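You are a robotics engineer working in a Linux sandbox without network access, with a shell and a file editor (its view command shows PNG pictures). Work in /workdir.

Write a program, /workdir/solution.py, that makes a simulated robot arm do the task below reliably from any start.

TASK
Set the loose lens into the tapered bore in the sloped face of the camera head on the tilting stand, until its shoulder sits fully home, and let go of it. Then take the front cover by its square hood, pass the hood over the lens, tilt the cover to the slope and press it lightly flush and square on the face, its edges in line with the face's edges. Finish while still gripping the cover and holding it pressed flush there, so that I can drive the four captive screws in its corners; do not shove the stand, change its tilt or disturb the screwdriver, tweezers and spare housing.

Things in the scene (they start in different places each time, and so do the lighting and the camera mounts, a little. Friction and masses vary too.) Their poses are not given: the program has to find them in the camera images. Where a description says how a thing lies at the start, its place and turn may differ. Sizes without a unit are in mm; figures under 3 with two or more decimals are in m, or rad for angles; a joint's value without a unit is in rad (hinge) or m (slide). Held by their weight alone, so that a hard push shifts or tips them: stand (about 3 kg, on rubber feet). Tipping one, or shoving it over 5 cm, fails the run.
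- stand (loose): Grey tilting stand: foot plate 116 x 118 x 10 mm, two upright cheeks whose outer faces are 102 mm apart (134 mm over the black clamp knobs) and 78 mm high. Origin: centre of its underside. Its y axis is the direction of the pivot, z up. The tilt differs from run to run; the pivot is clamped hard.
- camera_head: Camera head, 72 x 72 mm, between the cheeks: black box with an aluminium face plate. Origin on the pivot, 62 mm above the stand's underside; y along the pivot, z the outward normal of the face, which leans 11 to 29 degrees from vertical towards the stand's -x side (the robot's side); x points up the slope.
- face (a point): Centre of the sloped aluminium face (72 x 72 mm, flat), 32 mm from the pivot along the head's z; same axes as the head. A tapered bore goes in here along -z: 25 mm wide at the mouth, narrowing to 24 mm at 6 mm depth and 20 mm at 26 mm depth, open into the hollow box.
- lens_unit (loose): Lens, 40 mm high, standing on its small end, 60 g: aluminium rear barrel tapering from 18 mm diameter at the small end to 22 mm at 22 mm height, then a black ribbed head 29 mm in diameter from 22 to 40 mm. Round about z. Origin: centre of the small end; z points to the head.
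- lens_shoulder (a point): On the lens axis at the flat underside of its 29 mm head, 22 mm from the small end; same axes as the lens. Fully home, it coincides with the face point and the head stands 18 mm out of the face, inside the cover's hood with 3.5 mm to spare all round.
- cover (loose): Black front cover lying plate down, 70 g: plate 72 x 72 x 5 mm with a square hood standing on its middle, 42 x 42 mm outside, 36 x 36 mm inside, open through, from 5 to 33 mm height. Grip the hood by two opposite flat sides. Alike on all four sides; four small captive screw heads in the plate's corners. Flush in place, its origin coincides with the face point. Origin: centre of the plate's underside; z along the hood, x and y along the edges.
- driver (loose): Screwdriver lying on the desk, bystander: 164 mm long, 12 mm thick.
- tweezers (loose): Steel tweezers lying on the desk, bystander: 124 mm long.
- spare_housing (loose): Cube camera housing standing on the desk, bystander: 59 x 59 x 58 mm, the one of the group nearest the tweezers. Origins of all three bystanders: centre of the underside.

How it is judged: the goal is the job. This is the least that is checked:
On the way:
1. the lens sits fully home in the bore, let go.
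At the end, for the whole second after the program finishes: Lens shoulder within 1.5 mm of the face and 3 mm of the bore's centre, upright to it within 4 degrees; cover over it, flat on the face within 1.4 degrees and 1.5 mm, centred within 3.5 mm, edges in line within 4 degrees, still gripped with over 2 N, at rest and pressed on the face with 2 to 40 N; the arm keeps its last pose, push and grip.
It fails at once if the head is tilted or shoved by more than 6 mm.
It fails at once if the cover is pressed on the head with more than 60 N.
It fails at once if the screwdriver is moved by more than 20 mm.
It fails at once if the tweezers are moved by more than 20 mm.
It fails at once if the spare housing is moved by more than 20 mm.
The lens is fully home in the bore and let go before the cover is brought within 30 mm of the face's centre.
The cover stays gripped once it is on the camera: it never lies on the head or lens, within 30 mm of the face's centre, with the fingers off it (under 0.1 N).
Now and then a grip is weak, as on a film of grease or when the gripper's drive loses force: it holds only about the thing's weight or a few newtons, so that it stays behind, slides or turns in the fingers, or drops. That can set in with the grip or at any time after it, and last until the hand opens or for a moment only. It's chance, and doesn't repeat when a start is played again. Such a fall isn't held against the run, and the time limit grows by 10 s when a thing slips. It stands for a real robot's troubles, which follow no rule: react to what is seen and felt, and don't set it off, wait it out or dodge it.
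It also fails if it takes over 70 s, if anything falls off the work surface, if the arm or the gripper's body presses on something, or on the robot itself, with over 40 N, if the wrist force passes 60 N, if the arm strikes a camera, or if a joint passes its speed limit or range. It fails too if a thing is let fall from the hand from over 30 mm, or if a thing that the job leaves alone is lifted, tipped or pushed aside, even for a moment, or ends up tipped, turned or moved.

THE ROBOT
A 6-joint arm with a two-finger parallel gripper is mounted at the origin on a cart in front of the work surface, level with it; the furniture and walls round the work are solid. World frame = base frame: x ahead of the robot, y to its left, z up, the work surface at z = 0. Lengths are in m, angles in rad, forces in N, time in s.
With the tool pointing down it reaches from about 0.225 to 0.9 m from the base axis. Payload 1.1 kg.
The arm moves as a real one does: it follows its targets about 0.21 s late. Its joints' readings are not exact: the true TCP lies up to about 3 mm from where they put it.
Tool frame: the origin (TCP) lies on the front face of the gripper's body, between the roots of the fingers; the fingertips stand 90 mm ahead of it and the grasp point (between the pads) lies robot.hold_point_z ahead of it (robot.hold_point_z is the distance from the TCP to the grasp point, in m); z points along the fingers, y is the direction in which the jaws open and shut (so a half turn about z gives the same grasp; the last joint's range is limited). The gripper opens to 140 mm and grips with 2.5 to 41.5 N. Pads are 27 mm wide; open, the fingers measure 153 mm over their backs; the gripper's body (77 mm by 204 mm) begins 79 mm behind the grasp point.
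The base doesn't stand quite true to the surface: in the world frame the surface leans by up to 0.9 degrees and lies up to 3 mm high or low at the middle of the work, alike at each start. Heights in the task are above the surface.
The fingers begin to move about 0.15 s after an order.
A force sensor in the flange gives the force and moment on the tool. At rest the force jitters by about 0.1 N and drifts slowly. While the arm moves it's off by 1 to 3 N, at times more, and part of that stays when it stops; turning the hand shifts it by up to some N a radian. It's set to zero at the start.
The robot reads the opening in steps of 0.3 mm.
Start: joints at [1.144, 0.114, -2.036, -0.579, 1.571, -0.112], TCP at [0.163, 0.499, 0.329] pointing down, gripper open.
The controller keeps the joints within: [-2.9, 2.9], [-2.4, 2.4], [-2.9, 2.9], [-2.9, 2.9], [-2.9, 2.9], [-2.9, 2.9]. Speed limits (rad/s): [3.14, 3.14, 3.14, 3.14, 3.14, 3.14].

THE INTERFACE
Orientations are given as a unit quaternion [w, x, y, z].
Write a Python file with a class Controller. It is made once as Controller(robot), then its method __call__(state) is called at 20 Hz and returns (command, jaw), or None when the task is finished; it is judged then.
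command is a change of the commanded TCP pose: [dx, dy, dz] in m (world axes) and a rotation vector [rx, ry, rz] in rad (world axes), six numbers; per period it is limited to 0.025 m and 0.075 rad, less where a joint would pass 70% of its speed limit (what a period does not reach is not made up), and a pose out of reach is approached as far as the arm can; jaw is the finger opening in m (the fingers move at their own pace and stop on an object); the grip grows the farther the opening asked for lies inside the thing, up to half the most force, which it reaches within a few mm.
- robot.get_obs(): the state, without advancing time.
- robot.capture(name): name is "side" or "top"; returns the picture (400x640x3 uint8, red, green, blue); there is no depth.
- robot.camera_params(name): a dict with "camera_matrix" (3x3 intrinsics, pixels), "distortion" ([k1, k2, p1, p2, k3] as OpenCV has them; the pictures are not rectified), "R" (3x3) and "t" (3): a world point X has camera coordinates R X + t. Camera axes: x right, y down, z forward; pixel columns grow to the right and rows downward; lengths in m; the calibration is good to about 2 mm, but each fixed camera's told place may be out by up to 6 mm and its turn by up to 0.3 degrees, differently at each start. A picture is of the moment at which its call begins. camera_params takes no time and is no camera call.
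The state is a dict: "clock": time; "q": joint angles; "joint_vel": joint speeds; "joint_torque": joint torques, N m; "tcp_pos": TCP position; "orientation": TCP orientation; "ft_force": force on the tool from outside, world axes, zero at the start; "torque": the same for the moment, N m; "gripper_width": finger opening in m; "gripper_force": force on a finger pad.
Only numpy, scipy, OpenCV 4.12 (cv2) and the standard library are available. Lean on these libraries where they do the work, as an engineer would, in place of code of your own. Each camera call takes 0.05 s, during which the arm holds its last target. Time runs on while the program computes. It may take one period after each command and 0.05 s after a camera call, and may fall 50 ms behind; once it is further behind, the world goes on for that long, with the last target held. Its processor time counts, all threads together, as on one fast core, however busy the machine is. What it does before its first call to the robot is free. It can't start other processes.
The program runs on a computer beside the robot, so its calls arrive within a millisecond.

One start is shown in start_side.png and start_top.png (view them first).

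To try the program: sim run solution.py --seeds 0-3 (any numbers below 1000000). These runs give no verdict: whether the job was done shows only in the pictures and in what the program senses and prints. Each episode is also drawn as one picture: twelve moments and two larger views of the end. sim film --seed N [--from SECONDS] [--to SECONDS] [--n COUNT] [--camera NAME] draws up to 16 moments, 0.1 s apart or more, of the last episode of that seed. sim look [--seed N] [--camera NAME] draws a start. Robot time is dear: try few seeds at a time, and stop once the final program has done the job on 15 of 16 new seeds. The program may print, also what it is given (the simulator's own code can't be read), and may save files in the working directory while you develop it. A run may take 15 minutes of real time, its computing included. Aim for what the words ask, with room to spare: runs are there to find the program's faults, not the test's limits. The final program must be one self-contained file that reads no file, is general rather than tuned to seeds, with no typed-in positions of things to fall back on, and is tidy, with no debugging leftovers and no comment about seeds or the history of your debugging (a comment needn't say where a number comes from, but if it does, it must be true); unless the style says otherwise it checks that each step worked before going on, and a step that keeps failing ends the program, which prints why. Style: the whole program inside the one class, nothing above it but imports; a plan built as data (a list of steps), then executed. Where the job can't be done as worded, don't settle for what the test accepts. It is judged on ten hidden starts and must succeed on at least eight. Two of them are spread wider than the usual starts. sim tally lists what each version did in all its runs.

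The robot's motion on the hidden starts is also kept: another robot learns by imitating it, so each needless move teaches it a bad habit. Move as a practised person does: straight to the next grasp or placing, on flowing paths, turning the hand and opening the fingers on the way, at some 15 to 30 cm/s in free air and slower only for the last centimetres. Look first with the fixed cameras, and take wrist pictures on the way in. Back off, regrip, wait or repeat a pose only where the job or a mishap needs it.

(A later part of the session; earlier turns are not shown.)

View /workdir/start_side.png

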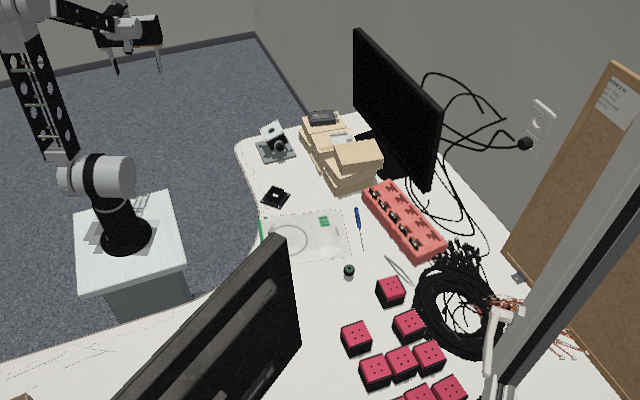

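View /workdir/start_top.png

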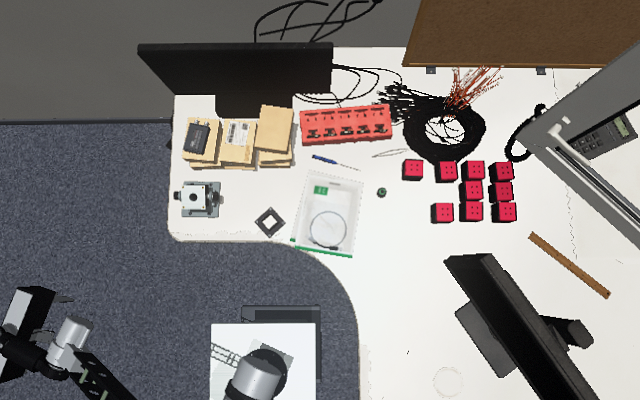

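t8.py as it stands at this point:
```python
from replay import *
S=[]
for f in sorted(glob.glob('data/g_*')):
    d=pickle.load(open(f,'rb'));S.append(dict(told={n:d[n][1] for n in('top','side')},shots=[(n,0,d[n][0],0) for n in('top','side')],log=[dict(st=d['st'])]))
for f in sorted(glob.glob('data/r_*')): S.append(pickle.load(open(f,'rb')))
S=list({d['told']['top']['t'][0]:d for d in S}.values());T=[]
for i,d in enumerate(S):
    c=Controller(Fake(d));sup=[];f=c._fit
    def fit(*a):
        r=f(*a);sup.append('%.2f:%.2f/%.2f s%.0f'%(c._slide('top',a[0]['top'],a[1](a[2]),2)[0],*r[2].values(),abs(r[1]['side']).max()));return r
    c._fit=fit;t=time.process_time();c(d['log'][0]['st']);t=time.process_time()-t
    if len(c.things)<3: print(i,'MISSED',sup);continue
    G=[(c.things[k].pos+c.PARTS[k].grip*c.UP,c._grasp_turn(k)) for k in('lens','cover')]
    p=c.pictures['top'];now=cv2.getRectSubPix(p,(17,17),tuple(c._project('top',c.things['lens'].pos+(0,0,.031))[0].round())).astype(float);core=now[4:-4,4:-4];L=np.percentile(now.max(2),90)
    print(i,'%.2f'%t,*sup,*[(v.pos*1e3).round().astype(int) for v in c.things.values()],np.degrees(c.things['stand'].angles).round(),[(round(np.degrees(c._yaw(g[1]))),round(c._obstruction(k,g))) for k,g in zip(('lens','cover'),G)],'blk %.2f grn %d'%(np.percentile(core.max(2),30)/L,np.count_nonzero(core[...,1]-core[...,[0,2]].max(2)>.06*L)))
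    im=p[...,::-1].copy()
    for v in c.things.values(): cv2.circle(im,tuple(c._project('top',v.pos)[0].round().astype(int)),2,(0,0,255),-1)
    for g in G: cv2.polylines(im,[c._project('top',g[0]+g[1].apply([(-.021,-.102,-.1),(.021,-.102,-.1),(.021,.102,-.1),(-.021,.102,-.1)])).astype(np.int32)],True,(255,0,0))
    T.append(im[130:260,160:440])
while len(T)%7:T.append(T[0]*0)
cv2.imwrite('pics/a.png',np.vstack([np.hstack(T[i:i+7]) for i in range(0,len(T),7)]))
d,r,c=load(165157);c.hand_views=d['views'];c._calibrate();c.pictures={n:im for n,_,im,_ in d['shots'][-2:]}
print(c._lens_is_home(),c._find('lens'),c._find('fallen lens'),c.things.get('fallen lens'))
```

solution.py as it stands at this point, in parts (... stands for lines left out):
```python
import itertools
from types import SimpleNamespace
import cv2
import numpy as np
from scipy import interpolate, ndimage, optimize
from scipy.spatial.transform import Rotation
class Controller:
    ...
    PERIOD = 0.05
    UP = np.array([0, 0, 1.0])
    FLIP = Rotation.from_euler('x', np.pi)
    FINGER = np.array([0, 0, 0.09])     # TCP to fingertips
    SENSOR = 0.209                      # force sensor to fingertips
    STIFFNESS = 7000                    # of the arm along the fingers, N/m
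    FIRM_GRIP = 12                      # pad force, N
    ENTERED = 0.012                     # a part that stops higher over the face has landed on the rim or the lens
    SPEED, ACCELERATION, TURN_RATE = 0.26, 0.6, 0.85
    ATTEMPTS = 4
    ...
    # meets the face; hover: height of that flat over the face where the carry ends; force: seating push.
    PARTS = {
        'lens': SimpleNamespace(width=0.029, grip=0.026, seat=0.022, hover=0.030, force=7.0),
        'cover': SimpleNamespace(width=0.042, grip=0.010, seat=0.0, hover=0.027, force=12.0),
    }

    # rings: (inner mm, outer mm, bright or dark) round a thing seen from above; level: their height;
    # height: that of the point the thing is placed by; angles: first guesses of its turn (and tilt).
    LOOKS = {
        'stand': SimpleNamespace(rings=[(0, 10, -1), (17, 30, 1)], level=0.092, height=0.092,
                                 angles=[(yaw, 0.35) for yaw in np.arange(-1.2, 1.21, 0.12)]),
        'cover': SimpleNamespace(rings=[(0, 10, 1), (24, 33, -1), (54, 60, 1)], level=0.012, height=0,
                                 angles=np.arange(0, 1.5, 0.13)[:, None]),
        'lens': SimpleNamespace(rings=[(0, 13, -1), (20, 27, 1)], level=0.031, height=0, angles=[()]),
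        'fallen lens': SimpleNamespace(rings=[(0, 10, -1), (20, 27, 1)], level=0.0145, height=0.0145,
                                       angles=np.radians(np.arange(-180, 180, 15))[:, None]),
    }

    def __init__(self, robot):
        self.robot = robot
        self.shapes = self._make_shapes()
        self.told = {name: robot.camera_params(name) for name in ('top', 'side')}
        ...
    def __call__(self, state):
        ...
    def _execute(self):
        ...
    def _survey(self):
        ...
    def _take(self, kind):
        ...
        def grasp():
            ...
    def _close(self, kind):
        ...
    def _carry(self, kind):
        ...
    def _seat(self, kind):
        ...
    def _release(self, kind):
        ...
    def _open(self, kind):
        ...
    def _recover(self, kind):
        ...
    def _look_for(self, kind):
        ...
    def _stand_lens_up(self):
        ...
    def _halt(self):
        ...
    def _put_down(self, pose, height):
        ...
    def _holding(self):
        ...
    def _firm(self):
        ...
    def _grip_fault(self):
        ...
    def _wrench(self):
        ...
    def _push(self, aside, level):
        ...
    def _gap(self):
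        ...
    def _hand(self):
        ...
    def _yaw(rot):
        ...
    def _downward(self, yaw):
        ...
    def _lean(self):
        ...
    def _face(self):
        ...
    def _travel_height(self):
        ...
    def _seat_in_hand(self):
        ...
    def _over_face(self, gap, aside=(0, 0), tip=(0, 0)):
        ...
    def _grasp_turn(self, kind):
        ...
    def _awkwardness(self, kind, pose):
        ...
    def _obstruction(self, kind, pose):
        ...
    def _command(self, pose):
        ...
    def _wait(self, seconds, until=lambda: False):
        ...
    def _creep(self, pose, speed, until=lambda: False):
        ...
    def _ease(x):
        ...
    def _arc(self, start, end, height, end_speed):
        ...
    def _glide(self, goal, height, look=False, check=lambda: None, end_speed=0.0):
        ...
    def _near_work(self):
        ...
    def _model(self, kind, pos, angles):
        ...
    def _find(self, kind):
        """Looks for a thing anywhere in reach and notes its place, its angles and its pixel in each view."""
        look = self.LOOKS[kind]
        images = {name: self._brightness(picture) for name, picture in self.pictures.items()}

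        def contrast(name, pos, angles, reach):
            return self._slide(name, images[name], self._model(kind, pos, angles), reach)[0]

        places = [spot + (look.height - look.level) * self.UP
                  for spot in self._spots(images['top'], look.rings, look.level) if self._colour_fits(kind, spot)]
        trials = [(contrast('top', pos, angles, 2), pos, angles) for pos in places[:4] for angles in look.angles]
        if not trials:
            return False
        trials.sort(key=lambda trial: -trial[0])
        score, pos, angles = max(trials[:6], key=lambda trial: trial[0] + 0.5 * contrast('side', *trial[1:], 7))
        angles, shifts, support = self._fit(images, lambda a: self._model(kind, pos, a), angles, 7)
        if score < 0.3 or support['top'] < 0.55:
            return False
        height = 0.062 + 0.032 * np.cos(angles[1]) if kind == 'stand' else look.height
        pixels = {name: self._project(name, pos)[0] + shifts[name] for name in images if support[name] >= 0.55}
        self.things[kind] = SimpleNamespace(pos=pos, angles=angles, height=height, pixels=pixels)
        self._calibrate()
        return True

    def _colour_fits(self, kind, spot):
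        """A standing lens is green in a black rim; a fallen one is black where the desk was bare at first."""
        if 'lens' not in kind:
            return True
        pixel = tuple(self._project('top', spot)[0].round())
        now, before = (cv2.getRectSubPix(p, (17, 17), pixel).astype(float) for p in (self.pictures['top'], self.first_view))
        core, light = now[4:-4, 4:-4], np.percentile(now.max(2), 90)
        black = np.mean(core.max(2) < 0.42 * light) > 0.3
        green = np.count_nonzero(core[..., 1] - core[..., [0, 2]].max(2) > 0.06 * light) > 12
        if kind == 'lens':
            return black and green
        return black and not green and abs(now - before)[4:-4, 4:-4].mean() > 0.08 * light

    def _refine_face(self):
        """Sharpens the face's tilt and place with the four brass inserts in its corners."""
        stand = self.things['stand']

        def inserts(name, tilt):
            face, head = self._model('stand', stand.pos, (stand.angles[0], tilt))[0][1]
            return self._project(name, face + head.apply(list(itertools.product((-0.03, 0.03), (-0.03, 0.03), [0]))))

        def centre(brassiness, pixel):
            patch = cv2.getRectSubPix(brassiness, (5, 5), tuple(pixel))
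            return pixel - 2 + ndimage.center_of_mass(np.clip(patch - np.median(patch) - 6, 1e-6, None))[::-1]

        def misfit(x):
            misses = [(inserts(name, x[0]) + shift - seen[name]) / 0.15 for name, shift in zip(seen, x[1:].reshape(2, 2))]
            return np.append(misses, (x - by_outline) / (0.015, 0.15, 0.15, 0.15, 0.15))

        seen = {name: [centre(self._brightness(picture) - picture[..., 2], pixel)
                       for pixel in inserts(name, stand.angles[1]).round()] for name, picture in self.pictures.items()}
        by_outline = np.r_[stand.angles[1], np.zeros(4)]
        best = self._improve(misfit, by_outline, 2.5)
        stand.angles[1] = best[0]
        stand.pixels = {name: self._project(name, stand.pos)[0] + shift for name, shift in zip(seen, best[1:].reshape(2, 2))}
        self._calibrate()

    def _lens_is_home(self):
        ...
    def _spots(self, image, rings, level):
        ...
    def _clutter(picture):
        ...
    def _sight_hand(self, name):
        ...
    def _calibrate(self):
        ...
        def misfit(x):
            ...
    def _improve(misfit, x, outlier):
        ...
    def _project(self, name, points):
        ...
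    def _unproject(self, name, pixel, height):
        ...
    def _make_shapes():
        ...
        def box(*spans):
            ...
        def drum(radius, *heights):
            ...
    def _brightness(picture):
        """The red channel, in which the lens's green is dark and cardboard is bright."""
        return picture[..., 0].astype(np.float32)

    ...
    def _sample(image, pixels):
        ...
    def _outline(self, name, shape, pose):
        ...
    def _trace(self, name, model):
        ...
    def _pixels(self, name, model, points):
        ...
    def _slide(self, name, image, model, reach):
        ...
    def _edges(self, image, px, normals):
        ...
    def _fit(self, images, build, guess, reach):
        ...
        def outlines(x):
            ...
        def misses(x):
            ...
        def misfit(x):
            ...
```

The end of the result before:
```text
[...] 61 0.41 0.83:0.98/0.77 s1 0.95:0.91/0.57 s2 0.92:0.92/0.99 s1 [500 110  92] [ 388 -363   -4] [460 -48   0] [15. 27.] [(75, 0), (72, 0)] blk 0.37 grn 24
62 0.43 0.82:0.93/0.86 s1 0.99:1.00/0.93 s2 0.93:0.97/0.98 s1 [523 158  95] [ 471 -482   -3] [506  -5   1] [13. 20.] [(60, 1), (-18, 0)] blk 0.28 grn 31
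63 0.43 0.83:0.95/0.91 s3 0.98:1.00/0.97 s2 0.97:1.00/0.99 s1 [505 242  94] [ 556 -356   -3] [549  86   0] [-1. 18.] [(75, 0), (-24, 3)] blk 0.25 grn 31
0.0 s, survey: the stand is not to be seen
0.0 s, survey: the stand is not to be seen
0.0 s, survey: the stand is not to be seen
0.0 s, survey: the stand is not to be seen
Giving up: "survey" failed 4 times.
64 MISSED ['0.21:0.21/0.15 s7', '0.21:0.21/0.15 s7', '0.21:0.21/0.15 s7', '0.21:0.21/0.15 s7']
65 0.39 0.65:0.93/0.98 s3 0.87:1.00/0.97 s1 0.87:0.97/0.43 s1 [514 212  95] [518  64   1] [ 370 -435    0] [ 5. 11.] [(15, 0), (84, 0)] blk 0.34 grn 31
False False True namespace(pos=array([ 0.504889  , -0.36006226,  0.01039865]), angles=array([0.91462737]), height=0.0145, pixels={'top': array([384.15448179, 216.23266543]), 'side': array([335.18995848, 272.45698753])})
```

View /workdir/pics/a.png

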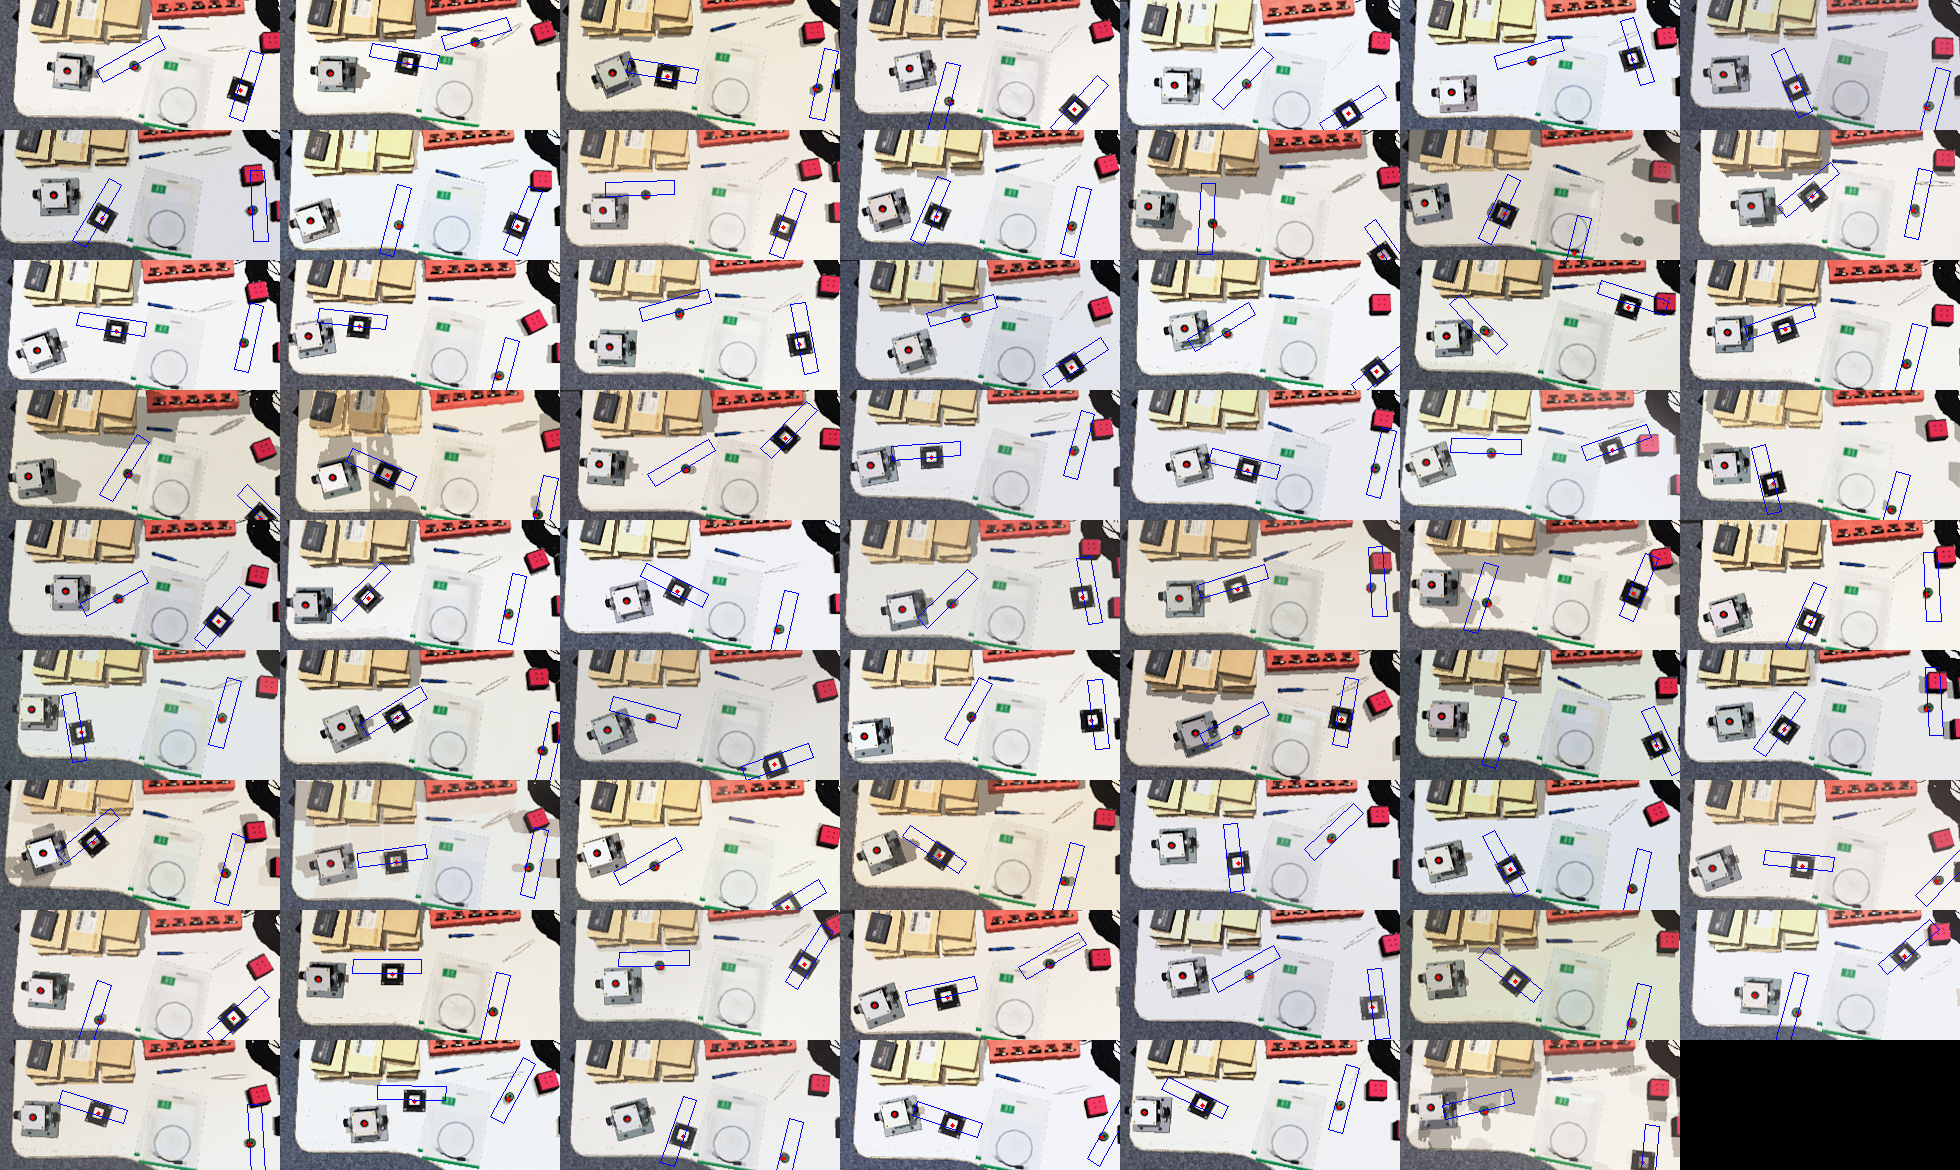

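```bash
cd /workdir; python3 - <<'E'
s=open('solution.py').read()
a=s.index("        places = [spot + (look");b=s.index("        height = 0.062")
s=s[:a]+'''        trials = []
        for spot in self._spots(images['top'], look.rings, look.level):
            if self._colour_fits(kind, spot) and not any(trial[0] > look.sure for trial in trials):
                pos = spot + (look.height - look.level) * self.UP
                trials += [(contrast('top', pos, angles, 2), pos, angles) for angles in look.angles]
        best = max((trial[0] for trial in trials), default=0)
        if best < 0.7 * look.sure:
            return False
        close = [trial for trial in trials if trial[0] > best - 0.08]
        _, pos, angles = max(close, key=lambda trial: trial[0] + contrast('side', *trial[1:], 7))
        angles, shifts, support = self._fit(images, lambda a: self._model(kind, pos, a), angles, 7)
        if support['top'] < 0.55:
            return False
'''+s[b:]
s=s.replace("for name in images if support[name] >= 0.55}","for name in images if name == 'top' or support[name] > 0.6}")
a=s.index("    def _colour_fits");b=s.index("    def _refine_face")
s=s[:a]+'''    def _colour_fits(self, kind, spot):
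        """A standing lens is green within a darker rim; a fallen one is not green and was not there at first."""
        if 'lens' not in kind:
            return True
        pixel = tuple(self._project('top', spot)[0].round())
        now, before = (cv2.getRectSubPix(p, (11, 11), pixel).astype(float) for p in (self.pictures['top'], self.first_view))
        green = now[..., 1] - now[..., [0, 2]].max(2) > 11
        if kind == 'fallen lens':
            return green.sum() < 16 and abs(now - before).mean() > 20
        return green.sum() >= 16 and np.count_nonzero(now[~green, 1] < np.median(now[green, 1])) >= 12

'''+s[b:]
s=s.replace("height=0.092,\n","height=0.092, sure=0.55,\n").replace("level=0.012, height=0,\n","level=0.012, height=0, sure=0.8,\n").replace("level=0.031, height=0,","level=0.031, height=0, sure=0.9,").replace("height=0.0145,\n","height=0.0145, sure=0.7,\n")
s=s.replace("angles: first guesses of its turn (and tilt).","sure: outline contrast that ends the search;\n    # angles: first guesses of its turn (and tilt).")
s=s.replace('''cardboard is bright."""
        return picture[..., 0].astype(np.float32)''','''cardboard is bright, evenly exposed."""
        red = picture[..., 0].astype(np.float32)
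        return red * float(230 / np.percentile(red[::4, ::4], 90))''')
s=s.replace("centre(self._brightness(picture) - picture[..., 2], pixel)","centre(picture[..., 0].astype(np.float32) - picture[..., 2], pixel)")
open('solution.py','w').write(s)
t=open('t8.py').read()
t=t.replace("core=now[4:-4,4:-4];","core=now[3:-3,3:-3];g=core[...,1]-core[...,[0,2]].max(2)>11;").replace("'blk %.2f grn %d'%(np.percentile(core.max(2),30)/L,np.count_nonzero(core[...,1]-core[...,[0,2]].max(2)>.06*L))","g.sum(),np.count_nonzero(core[~g,1]<np.median(core[g,1])),sum(c._colour_fits('lens',q) for q in c._spots(c._brightness(p),c.LOOKS['lens'].rings,.031))").replace("*[(v.pos*1e3).round().astype(int) for v in c.things.values()],np.degrees(c.things['stand'].angles).round(),[(round(np.degrees(c._yaw(g[1]))),round(c._obstruction(k,g))) for k,g in zip(('lens','cover'),G)],","")
open('t8.py','w').write(t)
E
python3 t8.py
cat > clear.py <<'E'
# kinematic dry run of the planned paths against a hand-measured model of the box stacks
exec(open('t8.py').read().split('for i,d')[0])
def grid(*sl): return np.mgrid[sl].reshape(3,-1).T/1e3
def dist(P,lo,hi): return np.linalg.norm(np.maximum(np.maximum(np.array(lo)/1e3-P,P-np.array(hi)/1e3),0),axis=1).min()*1e3
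sl=slice;res=[]
for i,d in enumerate(S):
    c=Controller(Fake(d));st=dict(d['log'][0]['st']);c(st);c._near_work=lambda:False;face,H=c._face();foot,T=c._model('stand',face,c.things['stand'].angles)[2][1];m={}
    for kind in('lens','cover'):
      w=c.PARTS[kind].width
      for nm,act in(('take',c._take),('carry',c._carry)):
        for _ in act(kind):
            p,R=c.target;st.update(tcp_pos=p-R.apply(c.FINGER),orientation=R.as_quat(scalar_first=True),gripper_width=max(c.jaw,w),gripper_force=20*(c.jaw<w));h=st['gripper_width']*500
            parts={'body':np.vstack([grid(sl(-21,21,4j),sl(-102,102,30j),sl(-130,-90,3j)),grid(sl(-56,-21,4j),sl(-16,16,3j),sl(-120,-85,3j))])}
            if np.linalg.norm(H.inv().apply(p-face)[:2])>.008:
                parts['fing']=np.vstack([grid(sl(-14,14,4j),sl(s*h,s*(h+9),2j),sl(-80,0,9j)) for s in(-1,1)])
                if nm=='carry': parts['held']=grid(sl(-36,36,9j),sl(-36,36,9j),sl(10,10,1j)) if kind=='cover' else grid(sl(-7,7,2j),sl(-7,7,2j),sl(27,27,1j))
            for pn,P in parts.items():
                P=p+R.apply(P);Q=H.inv().apply(P-face);F=T.inv().apply(P-foot)
                D={'boxes':min(dist(P,*b) for b in[((657,-85,0),(800,20,126)),((636,-93,0),(800,0,85)),((626,28,0),(800,240,100)),((655,160,0),(800,240,120))]),
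                   'stand':min(dist(Q,(-36,-36,-60),(36,36,0)),dist(F,(-20,-67,0),(20,67,78)),dist(F,(-58,-59,0),(58,59,10)) if pn=='fing' else 99)}
                if kind=='cover': D['lens']=dist(Q,(-13,-13,0),(13,13,18))
                else: D['cover']=dist(P-c.things['cover'].pos,(-30,-30,0),(30,30,33))
                for k,v in D.items(): key=(nm,kind,pn,k);m[key]=min(m.get(key,99),v)
      c.target=c._over_face(0)
    print(i,[(' '.join(k),round(v)) for k,v in m.items() if v<13])
E
python3 clear.py | grep -v '\[\]'
```

```text
0 0.26 0.81:0.96/0.70 s3 0.94:0.78/1.00 s1 0.93:0.95/0.96 s1 35 38 1
1 0.29 0.71:0.91/0.76 s2 0.93:1.00/0.97 s1 0.93:0.96/0.99 s1 29 27 1
2 0.28 0.87:0.98/0.82 s3 0.94:1.00/0.83 s3 0.94:0.93/0.99 s1 36 34 1
3 0.26 0.71:0.99/0.74 s1 0.98:1.00/1.00 s0 0.93:1.00/0.68 s1 32 39 1
4 0.26 0.74:0.95/0.72 s0 0.97:1.00/1.00 s1 0.95:1.00/0.78 s1 42 29 1
5 0.25 0.68:0.95/0.84 s2 0.97:1.00/0.97 s1 0.95:0.98/0.97 s2 32 36 1
6 0.26 0.79:0.97/0.89 s1 0.94:1.00/1.00 s0 0.89:1.00/0.99 s0 31 44 1
7 0.26 0.86:0.93/0.75 s2 0.97:0.88/0.98 s2 0.96:1.00/0.99 s1 35 43 1
8 0.26 0.74:0.95/0.98 s2 0.97:1.00/1.00 s1 0.95:0.97/1.00 s2 36 36 1
9 0.26 0.82:0.95/0.80 s2 0.95:1.00/0.97 s0 0.92:0.94/0.98 s1 29 37 1
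10 0.25 0.81:0.96/0.97 s5 0.96:1.00/0.95 s2 0.93:0.99/0.97 s1 32 38 1
11 0.26 0.65:0.84/0.88 s2 0.98:1.00/0.97 s0 0.92:1.00/0.77 s2 30 33 1
12 0.25 0.84:0.97/0.96 s0 0.90:1.00/0.80 s1 0.89:0.97/0.98 s1 22 46 2
13 0.31 0.68:0.87/0.70 s4 0.88:0.91/1.00 s2 0.89:1.00/0.98 s1 32 35 1
14 0.25 0.78:0.94/0.94 s3 0.97:1.00/0.98 s3 0.93:0.99/0.99 s1 36 31 1
15 0.26 0.77:0.93/0.98 s0 0.97:1.00/0.75 s3 0.94:1.00/0.98 s0 36 35 1
16 0.25 0.72:0.84/0.69 s2 0.93:1.00/1.00 s0 0.88:0.95/1.00 s1 35 35 1
17 0.26 0.80:0.94/0.78 s0 0.95:0.91/1.00 s1 0.96:0.95/0.98 s1 34 36 1
18 0.24 0.83:0.97/0.77 s3 0.96:1.00/1.00 s1 0.96:0.98/0.82 s2 31 34 1
19 0.36 0.64:0.86/0.82 s1 0.97:1.00/0.64 s2 0.95:0.99/0.92 s1 34 35 1
20 0.23 0.78:0.94/0.80 s3 0.96:0.94/1.00 s1 0.94:0.99/0.78 s3 35 42 1
21 0.28 0.74:0.93/0.81 s3 0.96:1.00/0.77 s2 0.94:0.92/0.99 s1 28 49 1
22 0.28 0.81:0.96/0.89 s3 0.98:1.00/0.93 s0 0.94:0.99/0.95 s0 33 40 1
23 0.31 0.67:0.89/0.88 s4 0.97:1.00/0.97 s0 0.94:0.96/0.75 s1 32 27 1
24 0.27 0.87:0.97/0.88 s2 0.97:1.00/0.45 s2 0.93:1.00/0.96 s1 33 36 1
25 0.27 0.72:0.90/0.91 s2 0.96:1.00/1.00 s1 0.96:0.99/0.98 s1 32 30 1
26 0.28 0.80:0.95/0.99 s3 0.96:1.00/0.95 s2 0.94:0.99/0.96 s0 27 37 1
27 0.52 0.61:1.00/0.81 s2 0.97:1.00/1.00 s1 0.98:1.00/0.98 s1 33 39 1
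28 0.27 0.82:0.97/0.78 s3 0.98:1.00/1.00 s1 0.94:0.96/0.99 s0 34 33 1
29 0.27 0.81:0.97/0.99 s0 0.95:1.00/0.97 s1 0.88:0.97/0.97 s2 38 33 1
30 0.28 0.82:0.92/0.83 s2 0.96:1.00/0.26 s2 0.96:1.00/0.98 s1 35 26 1
31 0.31 0.82:0.96/0.70 s4 0.95:1.00/1.00 s0 0.96:1.00/1.00 s1 31 35 1
32 0.31 0.80:0.93/0.90 s1 0.97:0.97/0.93 s2 0.96:1.00/0.99 s1 34 37 1
33 0.28 0.85:0.99/0.76 s3 0.97:0.97/0.75 s1 0.90:1.00/0.97 s0 36 35 1
34 0.27 0.85:0.97/0.76 s2 0.90:0.94/0.97 s1 0.94:0.98/0.98 s1 24 39 1
35 0.33 0.82:0.97/0.73 s3 0.95:1.00/1.00 s1 0.90:0.92/0.97 s1 27 41 1
36 0.27 0.68:0.82/0.88 s1 0.98:1.00/0.97 s1 0.93:1.00/0.96 s3 35 36 1
37 0.28 0.82:0.96/0.91 s5 0.97:0.84/1.00 s2 0.95:0.99/0.99 s1 34 42 1
38 0.27 0.74:0.93/0.95 s2 0.93:1.00/1.00 s0 0.88:0.99/0.97 s0 32 41 1
39 0.31 0.76:0.99/0.78 s2 0.98:1.00/0.91 s1 0.95:1.00/0.98 s0 30 38 1
40 0.30 0.81:0.96/0.94 s1 0.97:1.00/1.00 s0 0.83:0.85/0.39 s1 28 40 1
41 0.28 0.71:0.92/0.90 s1 0.98:1.00/1.00 s0 0.95:0.99/0.99 s1 30 39 1
42 0.34 0.83:0.91/0.73 s1 0.96:1.00/0.97 s0 0.94:0.97/0.97 s1 34 35 1
43 0.28 0.70:0.94/0.88 s1 0.95:1.00/0.97 s1 0.94:0.98/0.99 s1 32 40 1
44 0.30 0.84:0.95/0.75 s2 0.98:1.00/0.93 s3 0.94:0.99/0.94 s0 30 38 1
45 0.27 0.83:0.95/0.93 s4 0.97:1.00/0.93 s1 0.95:1.00/0.96 s2 35 29 1
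46 0.34 0.71:0.94/0.83 s3 0.97:1.00/0.97 s1 0.91:1.00/0.94 s1 31 31 1
47 0.26 0.79:0.96/0.97 s4 0.98:1.00/1.00 s0 0.88:1.00/0.20 s1 36 32 1
48 0.25 0.75:0.94/0.98 s3 0.94:0.97/1.00 s0 0.92:1.00/0.99 s1 32 31 1
49 0.26 0.84:0.97/0.77 s1 0.97:1.00/1.00 s2 0.95:1.00/0.95 s1 33 37 1
50 0.22 0.84:0.96/0.98 s2 0.98:1.00/0.95 s2 0.94:1.00/0.97 s0 35 36 1
51 0.21 0.73:0.97/0.94 s2 0.92:0.88/0.98 s1 0.93:0.98/0.96 s1 25 47 1
52 0.21 0.74:0.94/0.90 s1 0.92:0.94/1.00 s1 0.95:0.97/0.96 s0 31 40 1
53 0.23 0.66:0.90/0.90 s1 0.97:1.00/1.00 s2 0.96:0.99/0.97 s1 32 30 1
54 0.21 0.74:0.94/0.75 s3 0.96:1.00/1.00 s0 0.91:0.98/0.98 s1 29 39 1
55 0.24 0.83:0.96/0.97 s2 0.94:0.91/0.95 s2 0.94:0.96/0.98 s1 32 33 1
56 0.22 0.85:0.97/0.75 s3 0.93:0.97/1.00 s1 0.88:0.99/0.98 s2 32 46 1
57 0.21 0.70:0.94/0.90 s1 0.92:0.97/0.55 s2 0.94:0.99/0.92 s1 34 39 1
58 0.22 0.77:0.96/0.67 s0 0.96:1.00/0.97 s1 0.84:0.97/0.97 s1 32 37 1
59 0.29 0.75:0.92/0.84 s0 0.95:0.91/0.98 s3 0.93:1.00/1.00 s1 34 40 1
60 0.23 0.80:1.00/0.71 s1 0.97:1.00/1.00 s1 0.96:1.00/0.99 s0 36 40 1
61 0.23 0.83:0.98/0.77 s1 0.95:0.91/0.57 s2 0.91:0.92/1.00 s0 26 43 1
62 0.22 0.81:0.93/0.86 s1 0.98:1.00/0.95 s2 0.93:0.97/0.98 s1 31 37 1
63 0.24 0.82:0.95/0.91 s3 0.97:1.00/1.00 s2 0.96:1.00/0.99 s1 32 42 1
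64 0.50 0.70:0.92/0.85 s3 0.91:0.97/0.94 s1 0.94:1.00/0.68 s1 28 38 1
65 0.23 0.63:0.93/0.99 s3 0.86:1.00/0.97 s1 0.85:0.96/0.43 s1 33 39 1
False False True namespace(pos=array([ 0.50486982, -0.36008346,  0.01043795]), angles=array([0.91589508]), height=0.0145, pixels={'top': array([384.16493477, 216.23269721]), 'side': array([335.18329764, 272.45631447])})
0 [('take cover fing lens', 13)]
5 [('take cover fing lens', 13)]
9 [('take lens body stand', 12)]
15 [('take cover body stand', 3), ('carry cover body stand', 3)]
17 [('take cover fing lens', 12)]
21 [('take lens fing stand', 4), ('carry lens fing stand', 8)]
25 [('take cover fing lens', 12)]
29 [('take cover fing lens', 13)]
34 [('take cover fing lens', 13)]
41 [('take cover fing lens', 13)]
42 [('take lens fing stand', 11)]
64 [('take cover fing lens', 12)]
```

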